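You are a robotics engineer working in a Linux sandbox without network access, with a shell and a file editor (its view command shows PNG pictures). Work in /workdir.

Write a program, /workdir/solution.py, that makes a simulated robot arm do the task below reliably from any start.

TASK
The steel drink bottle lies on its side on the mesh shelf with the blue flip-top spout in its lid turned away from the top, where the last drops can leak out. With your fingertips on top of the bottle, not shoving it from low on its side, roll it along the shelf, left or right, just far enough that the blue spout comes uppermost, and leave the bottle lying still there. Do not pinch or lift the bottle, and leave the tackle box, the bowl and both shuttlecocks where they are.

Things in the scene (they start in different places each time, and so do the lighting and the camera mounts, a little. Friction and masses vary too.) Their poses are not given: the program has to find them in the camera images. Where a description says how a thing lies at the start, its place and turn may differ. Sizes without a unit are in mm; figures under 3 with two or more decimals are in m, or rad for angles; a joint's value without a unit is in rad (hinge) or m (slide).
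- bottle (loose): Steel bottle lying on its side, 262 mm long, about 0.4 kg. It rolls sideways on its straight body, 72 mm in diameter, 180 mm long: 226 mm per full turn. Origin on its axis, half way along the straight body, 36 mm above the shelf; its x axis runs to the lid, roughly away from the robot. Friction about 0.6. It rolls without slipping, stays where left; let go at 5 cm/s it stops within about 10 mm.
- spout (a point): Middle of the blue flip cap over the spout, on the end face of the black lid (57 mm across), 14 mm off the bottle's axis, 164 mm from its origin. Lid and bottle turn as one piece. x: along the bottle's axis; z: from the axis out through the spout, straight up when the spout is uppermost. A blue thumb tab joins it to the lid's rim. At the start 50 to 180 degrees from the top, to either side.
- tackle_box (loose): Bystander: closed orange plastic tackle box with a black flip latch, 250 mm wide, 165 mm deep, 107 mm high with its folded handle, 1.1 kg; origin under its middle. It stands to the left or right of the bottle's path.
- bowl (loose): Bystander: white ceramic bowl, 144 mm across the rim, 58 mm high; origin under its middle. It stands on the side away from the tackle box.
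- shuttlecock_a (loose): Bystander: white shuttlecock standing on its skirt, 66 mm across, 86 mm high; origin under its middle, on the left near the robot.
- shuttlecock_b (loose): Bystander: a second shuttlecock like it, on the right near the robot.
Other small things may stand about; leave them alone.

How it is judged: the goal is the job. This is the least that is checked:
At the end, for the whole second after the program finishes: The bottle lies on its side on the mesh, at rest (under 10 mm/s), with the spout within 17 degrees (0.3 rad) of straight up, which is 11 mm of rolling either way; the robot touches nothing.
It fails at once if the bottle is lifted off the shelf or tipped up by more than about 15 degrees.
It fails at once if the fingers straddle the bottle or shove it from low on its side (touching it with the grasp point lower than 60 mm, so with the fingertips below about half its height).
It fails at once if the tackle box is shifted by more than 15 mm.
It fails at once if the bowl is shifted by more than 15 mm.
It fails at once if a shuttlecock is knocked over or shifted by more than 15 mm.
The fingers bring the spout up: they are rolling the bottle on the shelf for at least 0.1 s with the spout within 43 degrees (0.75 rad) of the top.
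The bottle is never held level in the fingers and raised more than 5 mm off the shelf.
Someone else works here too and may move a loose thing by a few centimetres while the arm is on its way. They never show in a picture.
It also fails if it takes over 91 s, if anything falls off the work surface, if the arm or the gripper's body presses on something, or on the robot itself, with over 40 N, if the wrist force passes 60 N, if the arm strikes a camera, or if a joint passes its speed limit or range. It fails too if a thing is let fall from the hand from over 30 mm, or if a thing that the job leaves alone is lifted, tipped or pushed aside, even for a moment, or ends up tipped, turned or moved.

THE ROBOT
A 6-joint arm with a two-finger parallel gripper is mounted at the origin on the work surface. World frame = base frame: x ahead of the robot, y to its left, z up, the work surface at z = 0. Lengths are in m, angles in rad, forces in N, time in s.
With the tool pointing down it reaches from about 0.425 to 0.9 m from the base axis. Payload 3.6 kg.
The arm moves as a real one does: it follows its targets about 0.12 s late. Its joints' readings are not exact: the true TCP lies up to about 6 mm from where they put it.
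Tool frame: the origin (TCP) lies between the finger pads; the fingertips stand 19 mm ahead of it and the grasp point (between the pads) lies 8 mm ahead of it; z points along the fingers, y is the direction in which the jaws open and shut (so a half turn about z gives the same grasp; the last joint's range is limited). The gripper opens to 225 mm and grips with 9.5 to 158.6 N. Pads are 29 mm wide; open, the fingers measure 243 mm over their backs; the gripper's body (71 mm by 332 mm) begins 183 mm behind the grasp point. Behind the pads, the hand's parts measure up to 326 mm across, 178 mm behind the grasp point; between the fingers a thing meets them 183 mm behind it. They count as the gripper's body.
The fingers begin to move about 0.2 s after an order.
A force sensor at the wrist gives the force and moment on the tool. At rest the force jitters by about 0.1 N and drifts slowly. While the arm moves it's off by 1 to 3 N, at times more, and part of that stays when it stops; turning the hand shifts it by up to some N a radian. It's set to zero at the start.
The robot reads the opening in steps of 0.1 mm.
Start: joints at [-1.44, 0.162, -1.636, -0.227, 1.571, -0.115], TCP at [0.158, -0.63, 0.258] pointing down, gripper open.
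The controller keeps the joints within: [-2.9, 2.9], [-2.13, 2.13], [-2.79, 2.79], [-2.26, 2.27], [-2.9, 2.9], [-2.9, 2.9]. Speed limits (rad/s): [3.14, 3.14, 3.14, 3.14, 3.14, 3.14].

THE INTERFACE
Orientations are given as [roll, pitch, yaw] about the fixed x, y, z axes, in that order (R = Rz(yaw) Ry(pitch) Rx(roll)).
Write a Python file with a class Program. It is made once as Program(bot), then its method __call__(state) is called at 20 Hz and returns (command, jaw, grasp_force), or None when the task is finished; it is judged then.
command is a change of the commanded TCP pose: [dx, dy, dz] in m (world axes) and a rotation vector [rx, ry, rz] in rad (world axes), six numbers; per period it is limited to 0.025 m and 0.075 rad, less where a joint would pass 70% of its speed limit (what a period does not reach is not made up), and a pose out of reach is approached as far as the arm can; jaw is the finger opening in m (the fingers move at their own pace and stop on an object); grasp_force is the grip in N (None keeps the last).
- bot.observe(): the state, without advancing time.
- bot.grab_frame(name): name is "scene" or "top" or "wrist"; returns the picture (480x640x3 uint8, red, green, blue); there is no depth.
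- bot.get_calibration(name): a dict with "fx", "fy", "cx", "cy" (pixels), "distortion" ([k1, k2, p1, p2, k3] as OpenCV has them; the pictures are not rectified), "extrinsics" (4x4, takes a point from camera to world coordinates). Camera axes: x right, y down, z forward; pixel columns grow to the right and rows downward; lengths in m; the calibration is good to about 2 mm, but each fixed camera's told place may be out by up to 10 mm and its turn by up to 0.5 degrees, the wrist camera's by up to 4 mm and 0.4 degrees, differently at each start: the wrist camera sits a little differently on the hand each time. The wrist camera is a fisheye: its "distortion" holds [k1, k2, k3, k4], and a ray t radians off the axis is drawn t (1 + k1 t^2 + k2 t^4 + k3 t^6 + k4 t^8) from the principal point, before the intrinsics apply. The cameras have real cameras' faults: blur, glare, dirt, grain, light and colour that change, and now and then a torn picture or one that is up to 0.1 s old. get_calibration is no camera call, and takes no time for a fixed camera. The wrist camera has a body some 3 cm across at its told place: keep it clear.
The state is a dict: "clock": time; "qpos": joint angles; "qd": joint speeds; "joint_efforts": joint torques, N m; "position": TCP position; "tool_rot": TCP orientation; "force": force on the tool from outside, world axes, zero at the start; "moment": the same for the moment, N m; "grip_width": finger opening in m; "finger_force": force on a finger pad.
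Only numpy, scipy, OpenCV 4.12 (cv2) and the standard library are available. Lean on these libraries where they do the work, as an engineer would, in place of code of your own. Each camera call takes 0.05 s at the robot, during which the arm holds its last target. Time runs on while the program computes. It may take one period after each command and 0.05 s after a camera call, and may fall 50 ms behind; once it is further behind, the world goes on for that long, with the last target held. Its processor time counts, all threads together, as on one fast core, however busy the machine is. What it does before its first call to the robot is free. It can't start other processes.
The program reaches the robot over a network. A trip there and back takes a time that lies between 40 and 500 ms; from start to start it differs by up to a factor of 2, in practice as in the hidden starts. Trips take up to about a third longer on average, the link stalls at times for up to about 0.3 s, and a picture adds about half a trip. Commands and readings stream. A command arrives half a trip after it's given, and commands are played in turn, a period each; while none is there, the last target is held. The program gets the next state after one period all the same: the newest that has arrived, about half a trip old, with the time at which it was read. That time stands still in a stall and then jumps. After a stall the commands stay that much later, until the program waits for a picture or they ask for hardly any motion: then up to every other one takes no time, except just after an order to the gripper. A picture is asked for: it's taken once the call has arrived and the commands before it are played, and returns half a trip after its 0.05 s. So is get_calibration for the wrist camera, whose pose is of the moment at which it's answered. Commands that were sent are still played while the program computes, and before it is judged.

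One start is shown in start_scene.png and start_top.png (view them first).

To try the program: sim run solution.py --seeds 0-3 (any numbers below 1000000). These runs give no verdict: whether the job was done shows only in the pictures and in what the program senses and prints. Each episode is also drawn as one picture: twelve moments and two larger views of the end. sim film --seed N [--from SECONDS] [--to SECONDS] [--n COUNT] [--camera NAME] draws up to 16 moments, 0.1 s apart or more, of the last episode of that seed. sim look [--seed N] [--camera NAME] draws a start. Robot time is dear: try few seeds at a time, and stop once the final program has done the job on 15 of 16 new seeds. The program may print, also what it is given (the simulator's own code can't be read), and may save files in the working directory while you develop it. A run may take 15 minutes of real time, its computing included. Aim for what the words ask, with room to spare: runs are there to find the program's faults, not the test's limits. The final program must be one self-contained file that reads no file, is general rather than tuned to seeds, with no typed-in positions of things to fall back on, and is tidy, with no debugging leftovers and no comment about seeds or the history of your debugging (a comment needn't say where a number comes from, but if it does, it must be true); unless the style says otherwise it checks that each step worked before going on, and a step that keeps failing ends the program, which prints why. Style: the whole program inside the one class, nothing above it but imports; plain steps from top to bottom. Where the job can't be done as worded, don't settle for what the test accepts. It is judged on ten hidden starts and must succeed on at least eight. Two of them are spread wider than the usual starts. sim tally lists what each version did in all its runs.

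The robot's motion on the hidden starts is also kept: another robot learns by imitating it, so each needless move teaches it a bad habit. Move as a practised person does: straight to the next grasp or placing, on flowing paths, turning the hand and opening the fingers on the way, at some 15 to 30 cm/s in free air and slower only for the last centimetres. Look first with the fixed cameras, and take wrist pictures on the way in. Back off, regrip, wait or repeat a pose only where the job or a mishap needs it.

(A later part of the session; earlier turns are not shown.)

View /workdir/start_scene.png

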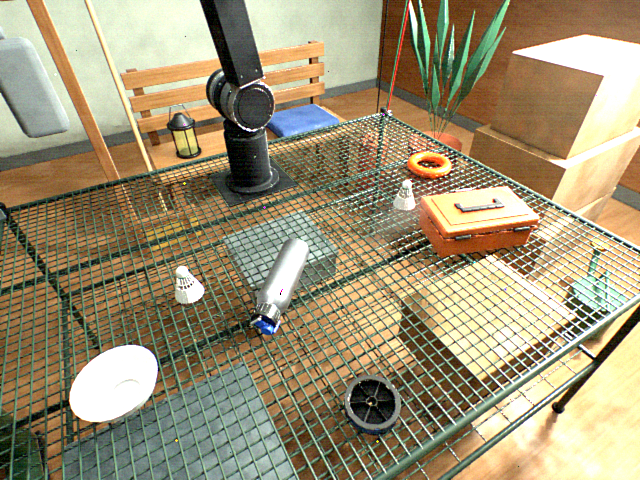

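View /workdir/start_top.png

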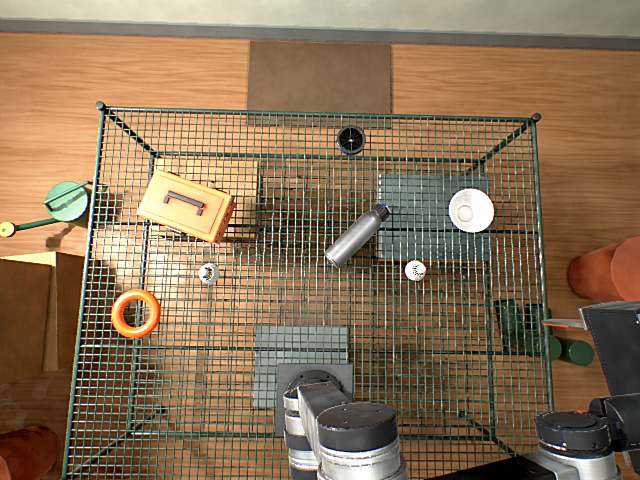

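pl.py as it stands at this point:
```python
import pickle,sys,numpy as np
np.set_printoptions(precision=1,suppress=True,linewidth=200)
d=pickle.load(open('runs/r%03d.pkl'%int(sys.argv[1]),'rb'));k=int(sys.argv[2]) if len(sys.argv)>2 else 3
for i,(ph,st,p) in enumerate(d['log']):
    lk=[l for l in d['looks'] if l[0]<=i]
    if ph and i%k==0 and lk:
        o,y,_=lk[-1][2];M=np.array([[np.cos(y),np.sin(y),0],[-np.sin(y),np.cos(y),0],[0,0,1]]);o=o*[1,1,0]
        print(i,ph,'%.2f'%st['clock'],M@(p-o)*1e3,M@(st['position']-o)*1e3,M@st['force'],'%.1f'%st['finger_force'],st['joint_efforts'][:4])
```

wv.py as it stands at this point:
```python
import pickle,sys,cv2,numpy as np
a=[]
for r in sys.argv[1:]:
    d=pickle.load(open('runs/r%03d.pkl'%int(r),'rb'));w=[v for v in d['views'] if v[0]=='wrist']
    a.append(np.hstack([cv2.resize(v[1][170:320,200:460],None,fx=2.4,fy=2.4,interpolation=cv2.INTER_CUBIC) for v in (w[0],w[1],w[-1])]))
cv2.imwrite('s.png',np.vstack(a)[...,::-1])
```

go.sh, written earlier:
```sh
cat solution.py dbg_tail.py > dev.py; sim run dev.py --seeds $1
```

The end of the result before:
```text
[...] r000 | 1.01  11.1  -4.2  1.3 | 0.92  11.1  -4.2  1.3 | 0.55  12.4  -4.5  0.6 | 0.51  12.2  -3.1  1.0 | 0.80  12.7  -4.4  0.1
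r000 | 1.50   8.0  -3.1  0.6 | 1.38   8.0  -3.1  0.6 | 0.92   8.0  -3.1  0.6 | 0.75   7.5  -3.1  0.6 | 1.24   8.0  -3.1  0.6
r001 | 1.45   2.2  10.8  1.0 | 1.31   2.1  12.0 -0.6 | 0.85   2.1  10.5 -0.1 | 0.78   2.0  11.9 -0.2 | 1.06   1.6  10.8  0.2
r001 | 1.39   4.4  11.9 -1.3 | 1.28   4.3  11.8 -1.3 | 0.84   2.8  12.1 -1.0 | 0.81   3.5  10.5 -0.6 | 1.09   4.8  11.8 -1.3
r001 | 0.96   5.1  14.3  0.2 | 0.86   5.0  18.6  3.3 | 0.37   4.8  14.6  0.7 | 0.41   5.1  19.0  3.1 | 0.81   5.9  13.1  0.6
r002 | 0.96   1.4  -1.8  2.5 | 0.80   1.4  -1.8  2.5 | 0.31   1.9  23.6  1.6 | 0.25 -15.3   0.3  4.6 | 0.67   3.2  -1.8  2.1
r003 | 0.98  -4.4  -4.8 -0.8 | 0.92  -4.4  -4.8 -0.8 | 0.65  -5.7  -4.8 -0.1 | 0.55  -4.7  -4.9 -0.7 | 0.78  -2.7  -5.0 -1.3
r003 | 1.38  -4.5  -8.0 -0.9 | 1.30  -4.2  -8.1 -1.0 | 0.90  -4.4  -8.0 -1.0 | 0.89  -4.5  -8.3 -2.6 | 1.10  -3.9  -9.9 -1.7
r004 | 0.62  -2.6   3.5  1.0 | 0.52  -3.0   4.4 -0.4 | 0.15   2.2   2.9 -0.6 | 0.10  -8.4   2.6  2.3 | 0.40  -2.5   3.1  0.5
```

```bash
cd /workdir; for s in 52 9 32 31 7; do sh go.sh $s; done
```

```text
seed 52: ran (28.92 s, 1.3 s of it while the program computed)
  peaks (forces smoothed over 0.04 s; joint_speed as a share of its limit): {'wrist_N': 51.9, 'joint_speed': 0.22}
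  printed:
    run id 5
        view outline 2.01 [472.3 139.9] yaw -12.5 spin 168 match 1.16
      way 168 -> 168
        view outline 1.94 [472.4 138.9] yaw -12.7 spin 168 match 1.15
        view outline 0.98 [469.6 140.8] yaw -9.6 spin 23 match 0.30
    t 5.8 look: expected [472.3 139.9] 168 got [469.6 140.8] 168
      way 168 -> 168
      touch_z 0.09079391869654281
    Pressing too hard; ending this stroke early.
      F [1, 4, 6, 7, 7, 7, 8]
      lift F [38, 43, 45, 1, 0, -2, 2]
        view outline 1.74 [470. 130.] yaw -11.7 spin 154 match 1.17
        view outline 1.03 [468.9 133.3] yaw -11.4 spin 155 match 1.06
    t 10.4 look: expected [467.7 131.6] 153 got [468.9 133.3] 155
      touch_z 0.09077889355292221
    Pressing too hard; ending this stroke early.
      F [2, 4, 6, 6, 7, 8, 31]
      lift F [38, 41, 39, 0, -1, -1, 1]
        view outline 1.68 [468.1 123.4] yaw -12.6 spin 139 match 1.13
        view outline 1.12 [466.9 124.1] yaw -11.5 spin 141 match 1.18
    t 14.8 look: expected [466.6 122.2] 136 got [466.9 124.1] 140
      touch_z 0.0912080787017003
      F [2, 7, 9, 10, 10, 10, 13, 14, 14, 15, 15, 15, 15, 15, 16, 16, 18, 23, 27, 32, 12, 14, 14]
      lift F [15, 16, 14, 5, -1, 1, 2, 0]
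        view outline 1.56 [459.3  81.4] yaw -12.8 spin 71 match 1.09
        view outline 1.21 [458.2  82.7] yaw -11.1 spin 74 match 1.20
    t 21.6 look: expected [457.7  81. ] 70 got [458.2  82.7] 71
      touch_z 0.09117074674795575
    Pressing too hard; ending this stroke early.
      F [2, 6, 9, 9, 9, 11, 14, 17, 18, 18, 18, 18, 18, 18, 18, 18, 21, 26, 32]
      lift F [37, 8, 10, -1, 1, 1]
        view outline 1.77 [451.9  43.2] yaw -13.0 spin 8 match 1.12
        view outline 0.72 [449.   44.2] yaw -9.8 spin 3 match 1.26
    t 27.5 look: expected [449.7  42.4] 6 got [449.   44.2] 6
    Done: the spout is 6 degrees from the top.
seed 52 drawn, picture: /workdir/pics/film_28_52.png
1 run
seed 9: ran (21.04 s, 0.84 s of it while the program computed)
  peaks (forces smoothed over 0.04 s; joint_speed as a share of its limit): {'wrist_N': 21.14, 'joint_speed': 0.16}; upsets: ['bottle was moved 22 mm at 3.9 s']
  printed:
    run id 6
        view outline 1.76 [437.9 -70.3] yaw 10.2 spin 119 match 1.17
      way 119 -> 119
        view outline 1.60 [419.7 -80.9] yaw 9.8 spin 119 match 1.20
        view outline 0.59 [422.4 -85.7] yaw 11.3 spin 126 match 1.09
    t 5.7 look: expected [437.9 -70.3] 119 got [422.4 -85.7] 122
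      way 122 -> 122
      touch_z 0.09147724253393519
      F [2, 6, 10, 12, 10, 11, 9, 17, 15, 15, 16, 16, 15, 16, 16, 16, 15, 14, 9, 9]
      lift F [8, 9, 9, 6, -2, 0, 1]
        view outline 1.25 [ 424.2 -118.5] yaw 10.3 spin 65 match 1.23
        view outline 0.78 [ 429.1 -119.6] yaw 10.9 spin 73 match 1.18
    t 12.8 look: expected [ 429.5 -123.4] 61 got [ 429.1 -119.6] 68
      touch_z 0.09141483465965261
      F [2, 7, 11, 12, 12, 11, 9, 16, 17, 17, 17, 17, 17, 17, 16, 16, 16, 16, 16, 10, 12, 12]
      lift F [12, 12, 13, 6, -2, 1]
        view outline 1.34 [ 431.3 -158. ] yaw 10.4 spin 4 match 1.27
        view outline 0.27 [ 441.7 -178.5] yaw 19.1 spin 2 match 1.18
    t 19.6 look: expected [ 436.9 -161.4] -0 got [ 436.2 -159. ] 3
    Done: the spout is 3 degrees from the top.
seed 9 drawn, picture: /workdir/pics/film_29_9.png
1 run
seed 32: ran (19.98 s, 0.84 s of it while the program computed)
  peaks (forces smoothed over 0.04 s; joint_speed as a share of its limit): {'wrist_N': 33.57, 'joint_speed': 0.26}
  printed:
    run id 7
        view outline 1.69 [409.  -66.9] yaw -34.4 spin 128 match 1.06
      way 128 -> 128
        view outline 1.33 [410.  -68.4] yaw -34.0 spin 128 match 1.06
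        view outline 1.30 [422.3 -63.7] yaw -34.4 spin 133 match 1.16
    t 5.1 look: expected [409.  -66.9] 128 got [422.3 -63.7] 131
      way 131 -> 131
      touch_z 0.0912661130648697
      F [4, 5, 7, 7, 8, 9, 9, 11, 12, 14, 15, 16, 17, 18, 19, 20, 21, 23, 24, 6, 8, 9]
      lift F [9, 9, 9, 2, -2, 1, 2]
        view outline 1.18 [ 385.4 -100.1] yaw -33.7 spin 70 match 1.10
        view outline 1.45 [399.8 -97.4] yaw -33.9 spin 74 match 1.16
    t 11.9 look: expected [399.2 -97.7] 65 got [399.8 -97.4] 71
      touch_z 0.09136407819140853
      F [3, 7, 10, 11, 12, 13, 15, 18, 20, 21, 23, 25, 24, 23, 24, 23, 24, 25, 27, 5, 7, 7, 7]
      lift F [7, 7, 7, 2, 0, 2]
        view outline 1.64 [ 361.5 -134.6] yaw -34.6 spin 1 match 1.13
        view outline 0.87 [ 374. -131.] yaw -33.8 spin 0 match 1.19
    t 18.6 look: expected [ 375.  -134.4] 0 got [ 374. -131.] 2
    Done: the spout is 2 degrees from the top.
seed 32 drawn, picture: /workdir/pics/film_30_32.png
1 run
seed 31: stopped at 14.43 s: the force at the wrist passed 60 N (14.43 s, 0.63 s of it while the program computed)
  peaks (forces smoothed over 0.04 s; joint_speed as a share of its limit): {'wrist_N': 60.03, 'joint_speed': 0.21}; upsets: ['bottle was moved 18 mm at 3.2 s']
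  printed:
    run id 8
        view outline 1.63 [ 497.8 -189.7] yaw -14.3 spin 128 match 1.19
      way 128 -> -232
        view outline 1.22 [ 497.9 -171.2] yaw -14.4 spin 127 match 1.17
        view outline 0.42 [ 496.8 -185.3] yaw -6.7 spin 137 match 1.14
    t 4.8 look: expected [ 497.8 -189.7] -232 got [ 496.8 -185.3] -226
      way -226 -> -226
      touch_z 0.08258703331901114
    Pressing too hard; ending this stroke early.
      F [1, 3, 5, 5, 5, 7, 12, 18, 27, 36]
      lift F [39, 48, 54, 19, 1, 1, 2]
        view outline 0.96 [ 501.7 -154.4] yaw -14.0 spin 162 match 1.25
        view outline 0.39 [ 489.5 -165.9] yaw -6.4 spin 35 match 0.21
    t 11.2 look: expected [ 499.9 -168.5] -199 got [ 489.5 -165.9] -198
      touch_z 0.08355473652235135
    Pressing too hard; ending this stroke early.
      F [1, 3, 5, 7, 7, 7, 13, 21, 32]
seed 31 drawn, picture: /workdir/pics/film_31_31.png
1 run
seed 7: ran (20.19 s, 0.85 s of it while the program computed)
  peaks (forces smoothed over 0.04 s; joint_speed as a share of its limit): {'wrist_N': 21.61, 'joint_speed': 0.18}
  printed:
    run id 9
        view outline 1.99 [511.3 177. ] yaw 5.2 spin -128 match 1.10
      way -128 -> -128
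        view outline 1.58 [511.8 178.6] yaw 4.5 spin -128 match 1.10
        view outline 1.12 [514.7 175.9] yaw 6.8 spin -125 match 0.97
    t 5.8 look: expected [511.3 177. ] -128 got [514.7 175.9] -127
      way -127 -> -127
      touch_z 0.09157755878771823
      F [2, 7, 10, 10, 9, 8, 8, 9, 10, 11, 13, 15, 18, 20, 18, 13, 9, 4, 6, 7, 8]
      lift F [8, 9, 9, 2, 0, 1, 2]
        view outline 1.70 [504.7 217.7] yaw 4.8 spin -66 match 1.00
        view outline 1.13 [509.9 213.8] yaw 7.9 spin -73 match 0.97
    t 12.4 look: expected [510.8 215.6] -64 got [509.9 213.8] -68
      touch_z 0.09154144430255112
      F [2, 7, 9, 9, 9, 8, 9, 9, 9, 10, 11, 12, 13, 14, 14, 11, 8, 4, 6, 7, 8, 8]
      lift F [9, 10, 8, -3, 0, 2]
        view outline 1.93 [501.3 258.1] yaw 6.8 spin -1 match 1.01
        view outline 1.46 [503.3 256.1] yaw 6.9 spin 2 match 1.09
    t 18.8 look: expected [505.2 256. ] 0 got [503.3 256.1] 0
    Done: the spout is 0 degrees from the top.
seed 7 drawn, picture: /workdir/pics/film_32_7.png
1 run
```

```bash
cd /workdir; python3 pl.py 5 1 | sed -n '35,85p'; echo; python3 pl.py 5 1 | grep -n roll | tail -34; echo; python3 pl.py 8 2 | sed -n '20,62p'; python3 wv.py 8 6 5 7
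```

View /workdir/s.png

```text
115 land 7.47 [ 8.4 17.3 89.8] [12.3 17.4 92.2] [ 0.1 -0.1  0.1] 0.0 [ 13.  -63.6  16.5 -18. ]
116 land 7.52 [ 7.8 17.3 89.5] [11.7 17.4 91.8] [ 0.1 -0.  -0.1] 0.0 [ 13.  -63.5  16.5 -18. ]
117 land 7.57 [ 7.2 17.3 89.1] [11.1 17.4 91.4] [ 0.1  0.1 -0.1] 0.0 [ 13.  -63.4  16.4 -18. ]
118 land 7.62 [ 6.6 17.3 88.8] [10.5 17.4 91.1] [ 0.1  0.1 -0.1] 0.0 [ 13.  -63.4  16.4 -18. ]
119 land 7.67 [ 6.  17.3 88.4] [ 9.9 17.4 90.7] [-0.1  0.4  0.3] 0.2 [ 13.  -63.3  16.4 -18. ]
120 roll 7.72 [ 5.9 17.3 88.4] [ 9.6 17.4 90.6] [1.  0.6 1.4] 0.6 [ 13.3 -62.5  15.2 -17.3]
121 roll 7.77 [ 5.9 17.3 88.3] [ 9.3 17.4 90.5] [1.9 1.2 2.2] 1.0 [ 13.2 -61.8  14.5 -16.8]
122 roll 7.82 [ 5.8 17.2 88.3] [ 8.9 17.3 90.3] [2.7 0.6 2.9] 1.5 [ 13.5 -61.1  13.6 -16.3]
123 roll 7.87 [ 5.8 17.  88.2] [ 8.6 17.3 90.1] [3.3 0.5 4. ] 1.9 [ 13.7 -60.4  12.8 -15.8]
124 roll 7.92 [ 5.7 16.7 88.2] [ 8.1 17.4 89.9] [4.2 0.7 5.1] 2.4 [ 13.9 -59.6  11.7 -15.2]
125 roll 7.97 [ 5.7 16.2 88.2] [ 7.7 17.4 89.7] [4.5 0.8 5.8] 2.9 [ 13.8 -58.8  11.6 -14.6]
126 roll 8.02 [ 5.7 15.6 88.2] [ 7.6 17.5 89.7] [5.1 0.9 5.7] 2.9 [ 13.9 -58.7  11.2 -14.5]
127 roll 8.07 [ 5.6 14.8 88.2] [ 7.4 17.4 89.5] [5.4 0.9 5.8] 3.0 [ 13.9 -58.7  10.9 -14.4]
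128 roll 8.12 [ 5.6 13.8 88.1] [ 7.4 17.4 89.5] [5.4 1.1 6. ] 3.0 [ 12.6 -58.7  10.7 -14.3]
129 roll 8.17 [ 5.5 12.7 88.1] [ 7.2 17.4 89.5] [5.2 1.  6.6] 3.2 [ 10.1 -58.7  10.8 -14.5]
130 roll 8.22 [ 5.5 11.4 88.1] [ 7.1 17.3 89.4] [5.3 0.7 5.9] 3.1 [  6.5 -58.7  10.6 -14.3]
131 roll 8.27 [ 5.5 10.  88.1] [ 6.9 17.3 89.4] [5.1 0.9 6.5] 3.3 [  1.5 -58.7  10.6 -14.4]
132 roll 8.32 [ 5.4  8.5 88.1] [ 6.7 17.2 89.5] [5.3 1.1 6.6] 3.2 [ -4.9 -58.7  10.4 -14.3]
133 roll 8.37 [ 5.4  6.9 88. ] [ 6.3 17.1 89.4] [4.9 1.2 6.6] 3.3 [-12.8 -58.6  10.4 -14.3]
134 roll 8.42 [ 5.3  5.2 88. ] [ 6.  16.7 89.4] [5.1 1.3 6.5] 3.4 [-12.8 -58.4  10.4 -14.2]
135 roll 8.47 [ 5.3  3.5 87.9] [ 5.9 16.  89.5] [5.3 1.3 6.7] 3.5 [-12.8 -58.1  10.2 -14.2]
136 roll 8.52 [ 5.3  1.8 87.9] [ 5.8 15.  89.5] [5.2 1.1 7.2] 3.6 [-12.7 -57.9  10.  -14.1]
137 roll 8.57 [ 5.2  0.1 87.9] [ 5.8 13.8 89.5] [5.2 1.1 7.2] 3.9 [-12.7 -57.6   9.8 -14. ]
138 roll 8.62 [ 5.2 -1.6 87.8] [ 5.8 12.5 89.6] [4.8 0.9 8.4] 4.2 [-12.6 -57.2   9.7 -14. ]
139 lift 8.67 [ 5.2 -1.6 87.9] [ 6.  11.4 89.9] [-16.2   4.6  38.4] 18.9 [-19.  -45.9   7.2 -13.8]
140 lift 8.72 [ 5.2 -1.6 88.4] [ 6.1 10.1 90.4] [-17.3   4.7  40.2] 19.9 [-19.6 -44.    7.3 -14.1]
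141 lift 8.77 [ 5.2 -1.6 89.6] [ 6.1  8.6 90.6] [-17.5   3.9  40.8] 20.3 [-19.2 -44.1   7.4 -14. ]
142 lift 8.82 [ 5.2 -1.6 91.8] [ 6.1  7.  90.7] [-19.    3.4  43. ] 21.4 [-19.3 -43.3   7.4 -14.1]
143 lift 8.87 [ 5.3 -1.6 94.8] [ 6.1  5.4 90.8] [-21.3   3.1  45.4] 22.8 [-19.6 -42.3   7.2 -14.2]
144 lift 8.92 [ 5.4 -1.5 98.5] [ 6.1  3.9 90.8] [-22.    2.   47.5] 23.8 [-18.3 -40.4   7.8 -14.2]
145 lift 8.97 [  5.9  -1.5 102.3] [ 6.   3.  90.9] [-22.3   2.   44.5] 22.3 [-18.4 -42.4   8.9 -13.3]
146 lift 9.02 [  6.9  -1.3 105.8] [ 6.   2.6 91. ] [-19.8   1.6  31.6] 16.0 [-18.  -49.5  13.4  -9.4]
147 lift 9.07 [  8.9  -0.9 108.6] [ 6.2  2.2 91.4] [-0.8  0.7  4.3] 1.7 [-13.3 -62.5  21.4  -3.1]
148 lift 9.12 [ 12.3  -0.4 110.5] [ 5.2  1.6 91.7] [1.3 0.6 0.7] 0.0 [-12.4 -64.9  35.6  -2.8]
149 lift 9.17 [ 17.    0.4 111.7] [ 2.8  0.4 91.7] [-1.1 -0.2 -2.3] 0.0 [-13.4 -64.9  53.2  -3.3]
150 lift 9.22 [ 22.8   1.4 112.4] [ 1.1 -0.5 93. ] [-1.7 -0.  -2.1] 0.0 [-13.4 -64.7  54.5  -4.8]
151 lift 9.27 [ 29.2   2.5 112.6] [ 1.4 -0.9 96.3] [-1.2  0.4 -0.4] 0.0 [-13.4 -61.1  52.7  -4.4]
152 lift 9.32 [ 35.3   3.5 112.7] [  3.1  -0.9 100.4] [-0.9 -0.  -0. ] 0.0 [-13.6 -57.2  51.6  -4.2]
153 lift 9.37 [ 40.4   4.4 112.8] [  5.5  -0.8 104.2] [-1.1 -0.2  0.8] 0.0 [-13.8 -54.2  51.5  -4.3]
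154 lift 9.42 [ 44.    5.  112.8] [  8.7  -0.5 107.5] [-1.  0. -2.] 0.0 [-13.3 -28.9  54.   -5.4]
155 lift 9.47 [ 46.1   5.4 112.8] [ 13.3   0.2 111.3] [-2.   0.   1.8] 0.0 [-14.3   3.8  52.6  -4.8]
156 lift 9.52 [ 46.9   5.5 112.8] [ 19.2   1.2 114. ] [-1.   0.2  2. ] 0.0 [-13.9   1.7  51.6  -4.1]
157 lift 9.57 [ 47.    5.5 112.8] [ 25.3   2.1 115.2] [0.6 0.3 1.9] 0.0 [-13.4  -2.8  51.6  -4.3]
158 land 9.62 [ 45.6  13.1 112.4] [ 30.4  10.6 115.3] [0.1 0.5 0.6] 0.0 [-12.8  -7.5  51.3  -4.4]
159 land 10.50 [ 44.9  13.1 111.9] [ 46.2  13.1 112.8] [-0.   0.4  0.5] 0.0 [-11.1 -11.8  50.8  -4.6]
160 land 10.55 [ 43.8  13.1 111.3] [ 46.2  13.  112.8] [-0.1  0.2  0.6] 0.0 [-11.1 -11.7  50.8  -4.6]
161 land 10.60 [ 42.4  13.2 110.5] [ 46.2  13.1 112.7] [0.2 0.1 0.4] 0.0 [-10.9 -11.8  50.7  -4.6]
162 land 10.65 [ 40.6  13.3 109.3] [ 46.2  13.  112.7] [-0.   0.2  0.3] 0.0 [-10.8 -11.8  50.7  -4.6]
163 land 10.70 [ 38.4  13.5 108. ] [ 46.2  13.1 112.7] [0.2 0.3 0.4] 0.0 [ -9.3 -14.1  47.1  -5.6]
164 land 10.75 [ 35.7  13.7 106.4] [ 46.3  13.1 112.8] [0.1 0.2 0.6] 0.0 [ -6.8 -18.3  39.6  -7.8]
165 land 10.80 [ 32.8  13.9 104.6] [ 46.2  13.1 112.7] [-0.   0.3  0.6] 0.0 [ -3.1 -24.2  28.5 -11.4]

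320:400 roll 24.21 [ 13.4 -14.7  88.6] [15.4 -0.2 91.3] [ 3.8  0.4 17.4] 8.7 [-12.8 -49.1   6.4 -12. ]
321:401 roll 24.26 [ 13.4 -16.4  88.6] [15.5 -1.9 91.3] [ 3.7 -0.1 17.7] 8.7 [-12.8 -49.1   6.5 -12. ]
322:402 roll 24.31 [ 13.4 -18.   88.6] [15.5 -3.5 91.3] [ 3.4  0.5 17.7] 8.7 [-12.8 -49.1   6.6 -11.9]
323:403 roll 24.36 [ 13.5 -19.6  88.7] [15.5 -5.2 91.3] [ 2.9  0.7 17.7] 8.8 [-12.9 -49.    6.8 -11.7]
324:404 roll 24.41 [ 13.5 -21.3  88.7] [15.5 -6.8 91.3] [ 2.3  0.2 17.6] 8.8 [-13.  -48.9   7.1 -11.6]
325:405 roll 24.46 [ 13.5 -22.9  88.7] [15.5 -8.5 91.3] [ 1.9  0.3 18.2] 8.9 [-13.  -48.9   7.4 -11.4]
326:406 roll 24.51 [ 13.5 -24.6  88.7] [ 15.5 -10.1  91.3] [ 1.3  0.2 18. ] 8.9 [-13.2 -48.9   7.6 -11.2]
327:407 roll 24.56 [ 13.5 -26.2  88.7] [ 15.5 -11.7  91.3] [ 1.1  0.  18.4] 9.0 [-13.3 -48.9   7.9 -11. ]
328:408 roll 24.61 [ 13.6 -27.8  88.8] [ 15.6 -13.4  91.3] [ 0.2  0.9 18.4] 9.1 [-13.3 -48.9   8.2 -10.8]
329:409 roll 24.66 [ 13.6 -29.5  88.8] [ 15.6 -15.   91.3] [-0.3  0.3 18.5] 9.1 [-13.4 -48.9   8.5 -10.5]
330:410 roll 24.71 [ 13.6 -31.1  88.8] [ 15.6 -16.7  91.3] [-0.8  0.3 18.4] 9.2 [-13.5 -48.9   8.8 -10.4]
331:411 roll 24.76 [ 13.6 -32.8  88.8] [ 15.6 -18.2  91.3] [-1.1  0.5 18.3] 9.0 [-13.5 -48.9   9.  -10.1]
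332:412 roll 24.81 [ 13.7 -34.4  88.8] [ 15.6 -19.7  91.3] [-1.6  0.5 17.6] 8.7 [-13.6 -49.2   9.2  -9.9]
333:413 roll 24.86 [ 13.7 -36.   88.9] [ 15.6 -21.3  91.3] [-1.8  0.4 18.3] 8.8 [-13.7 -49.2   9.6  -9.7]
334:414 roll 24.91 [ 13.7 -37.7  88.9] [ 15.6 -22.9  91.3] [-2.6  0.6 18.3] 8.9 [-13.8 -49.2  10.   -9.4]
335:415 roll 24.96 [ 13.7 -39.3  88.9] [ 15.6 -24.6  91.3] [-3.2  0.7 18.1] 8.9 [-13.9 -49.2  10.3  -9.1]
336:416 roll 25.01 [ 13.7 -41.   88.9] [ 15.6 -26.2  91.3] [-3.6  0.5 18.1] 8.9 [-13.9 -49.3  10.7  -8.9]
337:417 roll 25.06 [ 13.8 -42.6  88.9] [ 15.7 -27.8  91.3] [-4.4  0.3 17.9] 8.9 [-14.1 -49.3  11.   -8.6]
338:418 roll 25.11 [ 13.8 -44.2  88.9] [ 15.7 -29.4  91.3] [-5.3  0.6 18.2] 9.0 [-14.2 -49.3  11.3  -8.3]
339:419 roll 25.16 [ 13.8 -45.9  88.9] [ 15.7 -31.   91.3] [-6.1  0.3 18. ] 9.0 [-14.3 -49.3  11.7  -8. ]
340:420 roll 25.21 [ 13.8 -47.5  88.9] [ 15.7 -32.6  91.3] [-6.6  0.6 18.3] 9.0 [-14.3 -49.4  12.1  -7.8]
341:421 roll 25.26 [ 13.9 -49.1  88.8] [ 15.7 -34.2  91.3] [-7.   0.2 18.5] 9.1 [-14.4 -49.4  12.4  -7.5]
342:422 roll 25.31 [ 13.9 -50.8  88.7] [ 15.7 -35.9  91.3] [-7.6  0.2 18.3] 9.1 [-14.5 -49.4  12.7  -7.3]
343:423 roll 25.36 [ 13.9 -52.4  88.6] [ 15.8 -37.5  91.3] [-8.3  0.5 19.1] 9.4 [-14.7 -49.2  13.   -7.1]
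344:424 roll 25.41 [ 13.9 -54.   88.5] [ 15.8 -39.1  91.3] [-8.6  0.2 19.9] 9.8 [-14.8 -48.9  13.   -7. ]
345:425 roll 25.46 [ 14.  -55.7  88.4] [ 15.8 -40.7  91.3] [-10.1   0.2  21.2] 10.5 [-14.9 -48.4  13.   -7.1]
346:426 roll 25.51 [ 14.  -57.3  88.2] [ 15.8 -42.2  91.3] [-11.3  -0.1  22.9] 11.3 [-15.  -47.7  12.8  -7.3]
347:427 roll 25.56 [ 14.1 -58.9  88.1] [ 15.9 -43.8  91.3] [-12.1   0.9  24.2] 12.2 [-15.2 -46.9  12.5  -7.6]
348:428 roll 25.61 [ 14.1 -60.5  87.9] [ 15.8 -45.5  91.2] [-12.5   0.5  26.4] 13.1 [-15.2 -46.1  12.1  -8.1]
349:429 roll 25.66 [ 14.2 -62.1  87.8] [ 15.9 -47.1  91.2] [-13.1   0.3  28. ] 14.0 [-15.1 -45.3  11.6  -8.6]
350:430 roll 25.71 [ 14.3 -63.7  87.6] [ 15.9 -48.8  91.1] [-13.8  -0.4  30. ] 14.9 [-15.1 -44.4  11.1  -9.3]
351:431 roll 25.76 [ 14.4 -65.3  87.4] [ 16.  -50.4  91. ] [-13.9  -0.6  32.1] 15.8 [-15.  -43.6  10.5 -10.1]
352:432 roll 25.81 [ 14.5 -66.9  87.2] [ 15.9 -52.1  90.9] [-14.1  -0.7  33.3] 16.6 [-14.8 -42.8   9.9 -10.9]
353:433 roll 25.86 [ 14.6 -68.4  87. ] [ 16.  -53.7  90.8] [-14.   -1.   35.2] 17.5 [-14.6 -42.    9.2 -11.8]

98 land 6.78 [  5.4 -14.7  87.9] [  9.1 -14.7  90.4] [ 0.5 -0.2  0.3] 0.0 [-13.  -68.8  16.6 -18. ]
100 land 6.88 [  4.3 -14.7  87.2] [  8.  -14.7  89.6] [ 0.7 -0.8  0.4] 0.0 [-13.  -68.7  16.5 -18. ]
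102 land 6.97 [  3.2 -14.7  86.5] [  7.  -14.7  89. ] [ 0.4 -0.6  0. ] 0.0 [-13.  -68.6  16.5 -18. ]
104 land 7.08 [  2.2 -14.7  85.8] [  5.9 -14.7  88.3] [ 0.7 -0.3  0.2] 0.0 [-13.  -68.4  16.4 -18. ]
106 land 7.17 [  1.1 -14.7  85.1] [  4.8 -14.7  87.6] [ 0.6 -0.1  0.3] 0.0 [-13.  -68.3  16.4 -18. ]
108 land 7.28 [  0.  -14.7  84.4] [  3.8 -14.7  86.8] [ 1.  -0.4  0.2] 0.0 [-13.  -68.2  16.3 -18. ]
110 land 7.38 [ -1.  -14.7  83.7] [  2.7 -14.7  86.2] [ 0.4 -0.3  0.4] 0.0 [-13.  -68.1  16.2 -18. ]
112 land 7.47 [ -2.1 -14.7  83. ] [  1.6 -14.7  85.5] [ 0.2 -0.3  0.4] 0.0 [-13.  -68.   16.1 -18. ]
114 land 7.58 [ -3.2 -14.7  82.3] [  0.6 -14.7  84.8] [ 0.8 -0.4  0.1] 0.0 [-13.  -67.9  16.1 -18.1]
116 land 7.67 [ -4.2 -14.7  81.6] [ -0.4 -14.7  84.1] [ 1.  -0.2  0.4] 0.0 [-13.  -67.7  16.1 -18. ]
118 land 7.78 [ -5.3 -14.7  80.9] [ -1.6 -14.7  83.3] [ 0.6 -0.4  0.3] 0.0 [-13.  -67.6  16.  -18. ]
120 land 7.88 [ -6.4 -14.7  80.2] [ -2.5 -14.8  82.8] [ 1.3 -0.8  1.1] 0.4 [-12.9 -66.9  15.1 -17.5]
122 roll 7.97 [ -6.5 -14.7  80.1] [ -3.3 -14.9  82.3] [ 1.8 -1.   2.1] 0.8 [-12.7 -66.1  14.3 -17. ]
124 roll 8.07 [ -6.6 -14.3  80. ] [ -4.3 -14.9  81.7] [ 1.8 -1.1  2.8] 1.3 [-12.6 -65.2  13.4 -16.4]
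126 roll 8.18 [ -6.7 -13.4  79.9] [ -5.1 -15.   81.2] [ 3.  -2.1  4.2] 2.0 [-12.3 -64.   12.4 -15.6]
128 roll 8.28 [ -6.8 -11.8  79.8] [ -5.7 -15.   80.8] [ 3.3 -2.7  5. ] 2.5 [-12.  -63.5  11.7 -15.2]
130 roll 8.37 [-6.9 -9.6 79.7] [ -5.9 -15.   80.7] [ 3.5 -2.7  5.3] 2.6 [ -9.3 -63.3  11.2 -15. ]
132 roll 8.47 [-7.  -6.7 79.6] [ -6.  -14.9  80.6] [ 4.  -2.8  5.7] 2.7 [ -0.6 -63.1  10.9 -14.8]
134 roll 8.57 [-7.1 -3.5 79.6] [ -6.3 -14.8  80.6] [ 4.  -3.   5.6] 2.8 [ 13.6 -63.1  10.8 -14.9]
136 roll 8.68 [-7.1 -0.2 79.5] [ -6.5 -14.2  80.6] [ 3.9 -4.3  6.6] 3.5 [ 15.2 -62.3  10.  -14.3]
138 roll 8.77 [-7.2  3.1 79.4] [ -6.3 -12.5  80.9] [ 3.5 -4.9  9.6] 4.8 [ 15.4 -60.7   8.9 -13.8]
140 roll 8.88 [-7.2  6.4 79.4] [ -6.1 -10.   81.3] [ 2.5 -6.1 13.8] 7.0 [ 16.  -58.4   7.5 -12.9]
142 roll 8.97 [-7.2  9.7 79.4] [-5.9 -7.6 81.6] [ 0.5 -7.3 18.4] 9.2 [ 16.8 -56.1   6.2 -12.3]
144 roll 9.07 [-7.1 13.  79.5] [-5.5 -4.8 82.1] [-1.7 -8.6 24.4] 12.1 [ 17.8 -53.2   4.9 -11.5]
146 roll 9.18 [-7.  16.2 79.7] [-5.2 -2.3 82.6] [-3.9 -9.4 29.8] 15.0 [ 18.7 -50.4   3.7 -11. ]
148 roll 9.28 [-6.8 19.5 79.9] [-5.   0.4 83.1] [ -7.3 -10.5  36.1] 18.0 [ 19.5 -47.7   2.7 -10.6]
150 lift 9.38 [-6.8 19.5 80.3] [-4.7  3.  83.5] [-11.  -11.5  41.8] 21.1 [ 20.3 -45.    2.  -10.3]
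152 lift 9.47 [-6.7 19.5 83.3] [-4.4  5.8 84. ] [-15.6 -12.3  48.1] 24.2 [ 20.9 -42.5   1.8  -9.8]
154 lift 9.57 [-6.6 19.5 89.3] [-4.1  8.5 84.5] [-20.7 -11.3  53.8] 27.1 [ 20.1 -40.    2.4  -8.8]
156 lift 9.68 [-5.3 19.1 96.3] [-3.9 10.2 84.8] [-17.  -10.   44.2] 22.7 [ 19.8 -44.7   5.6  -5.8]
158 lift 9.78 [ -0.5  17.5 101.5] [-3.9 11.1 85.7] [ 6.  -6.1 18.9] 10.0 [ 15.9 -57.3  20.8   3. ]
160 lift 9.88 [ 10.   14.2 103.9] [-6.6 13.8 87. ] [ 6.  -2.1  7.1] 3.8 [ 13.5 -62.   41.8   0.6]
162 lift 9.97 [ 24.2   9.7 104.5] [-10.3  15.3  89.4] [-1.6 -0.6 -2.3] 0.0 [ 13.3 -65.5  53.9  -5. ]
164 lift 10.07 [ 36.5   5.8 104.6] [-6.6 15.9 95.8] [-1.5  0.   1.2] 0.0 [ 12.4 -58.4  52.2  -4.5]
166 lift 10.18 [ 42.4   3.9 104.6] [  3.3  14.1 103.6] [-1.5  0.5  2.8] 0.0 [12.1  0.1 51.9 -4.1]
168 lift 10.28 [ 43.3   3.6 104.6] [ 16.5  10.6 107.1] [-0.2  0.3  1. ] 0.0 [11.6 -8.9 52.  -4.3]
170 land 11.28 [ 52.6 -14.6 103.8] [ 53.8 -14.6 104.5] [ 0.3 -0.5  0.2] 0.0 [ 14.4 -17.3  50.4  -4.6]
172 land 11.38 [ 50.3 -14.6 102.5] [ 53.9 -14.6 104.5] [ 0.3 -0.4  0.2] 0.0 [ 14.9 -17.3  50.5  -4.6]
174 land 11.48 [ 46.2 -14.5 100.5] [ 53.9 -14.6 104.5] [ 0.2 -0.2  0.1] 0.0 [ 15.  -18.1  49.1  -5. ]
176 land 11.58 [ 40.4 -14.3  97.8] [ 53.8 -14.6 104.5] [ 0.3 -0.1  0.2] 0.0 [ 12.1 -26.7  34.   -9.5]
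178 land 11.68 [ 33.4 -14.1  94.6] [ 53.4 -14.5 104.1] [ 2.2 -0.7  1.5] 0.0 [  5.6 -48.   13.9 -18.1]
180 land 11.78 [ 26.5 -13.8  91.4] [ 49.5 -13.3 100.4] [ 1.1 -0.9 -0.2] 0.0 [ -6.8 -76.6  16.4 -18.6]
182 land 11.88 [ 20.7 -13.7  88.6] [ 44.  -12.1  97.3] [ 1.  -0.3  0.3] 0.0 [-14.  -73.6  15.9 -18.5]
```

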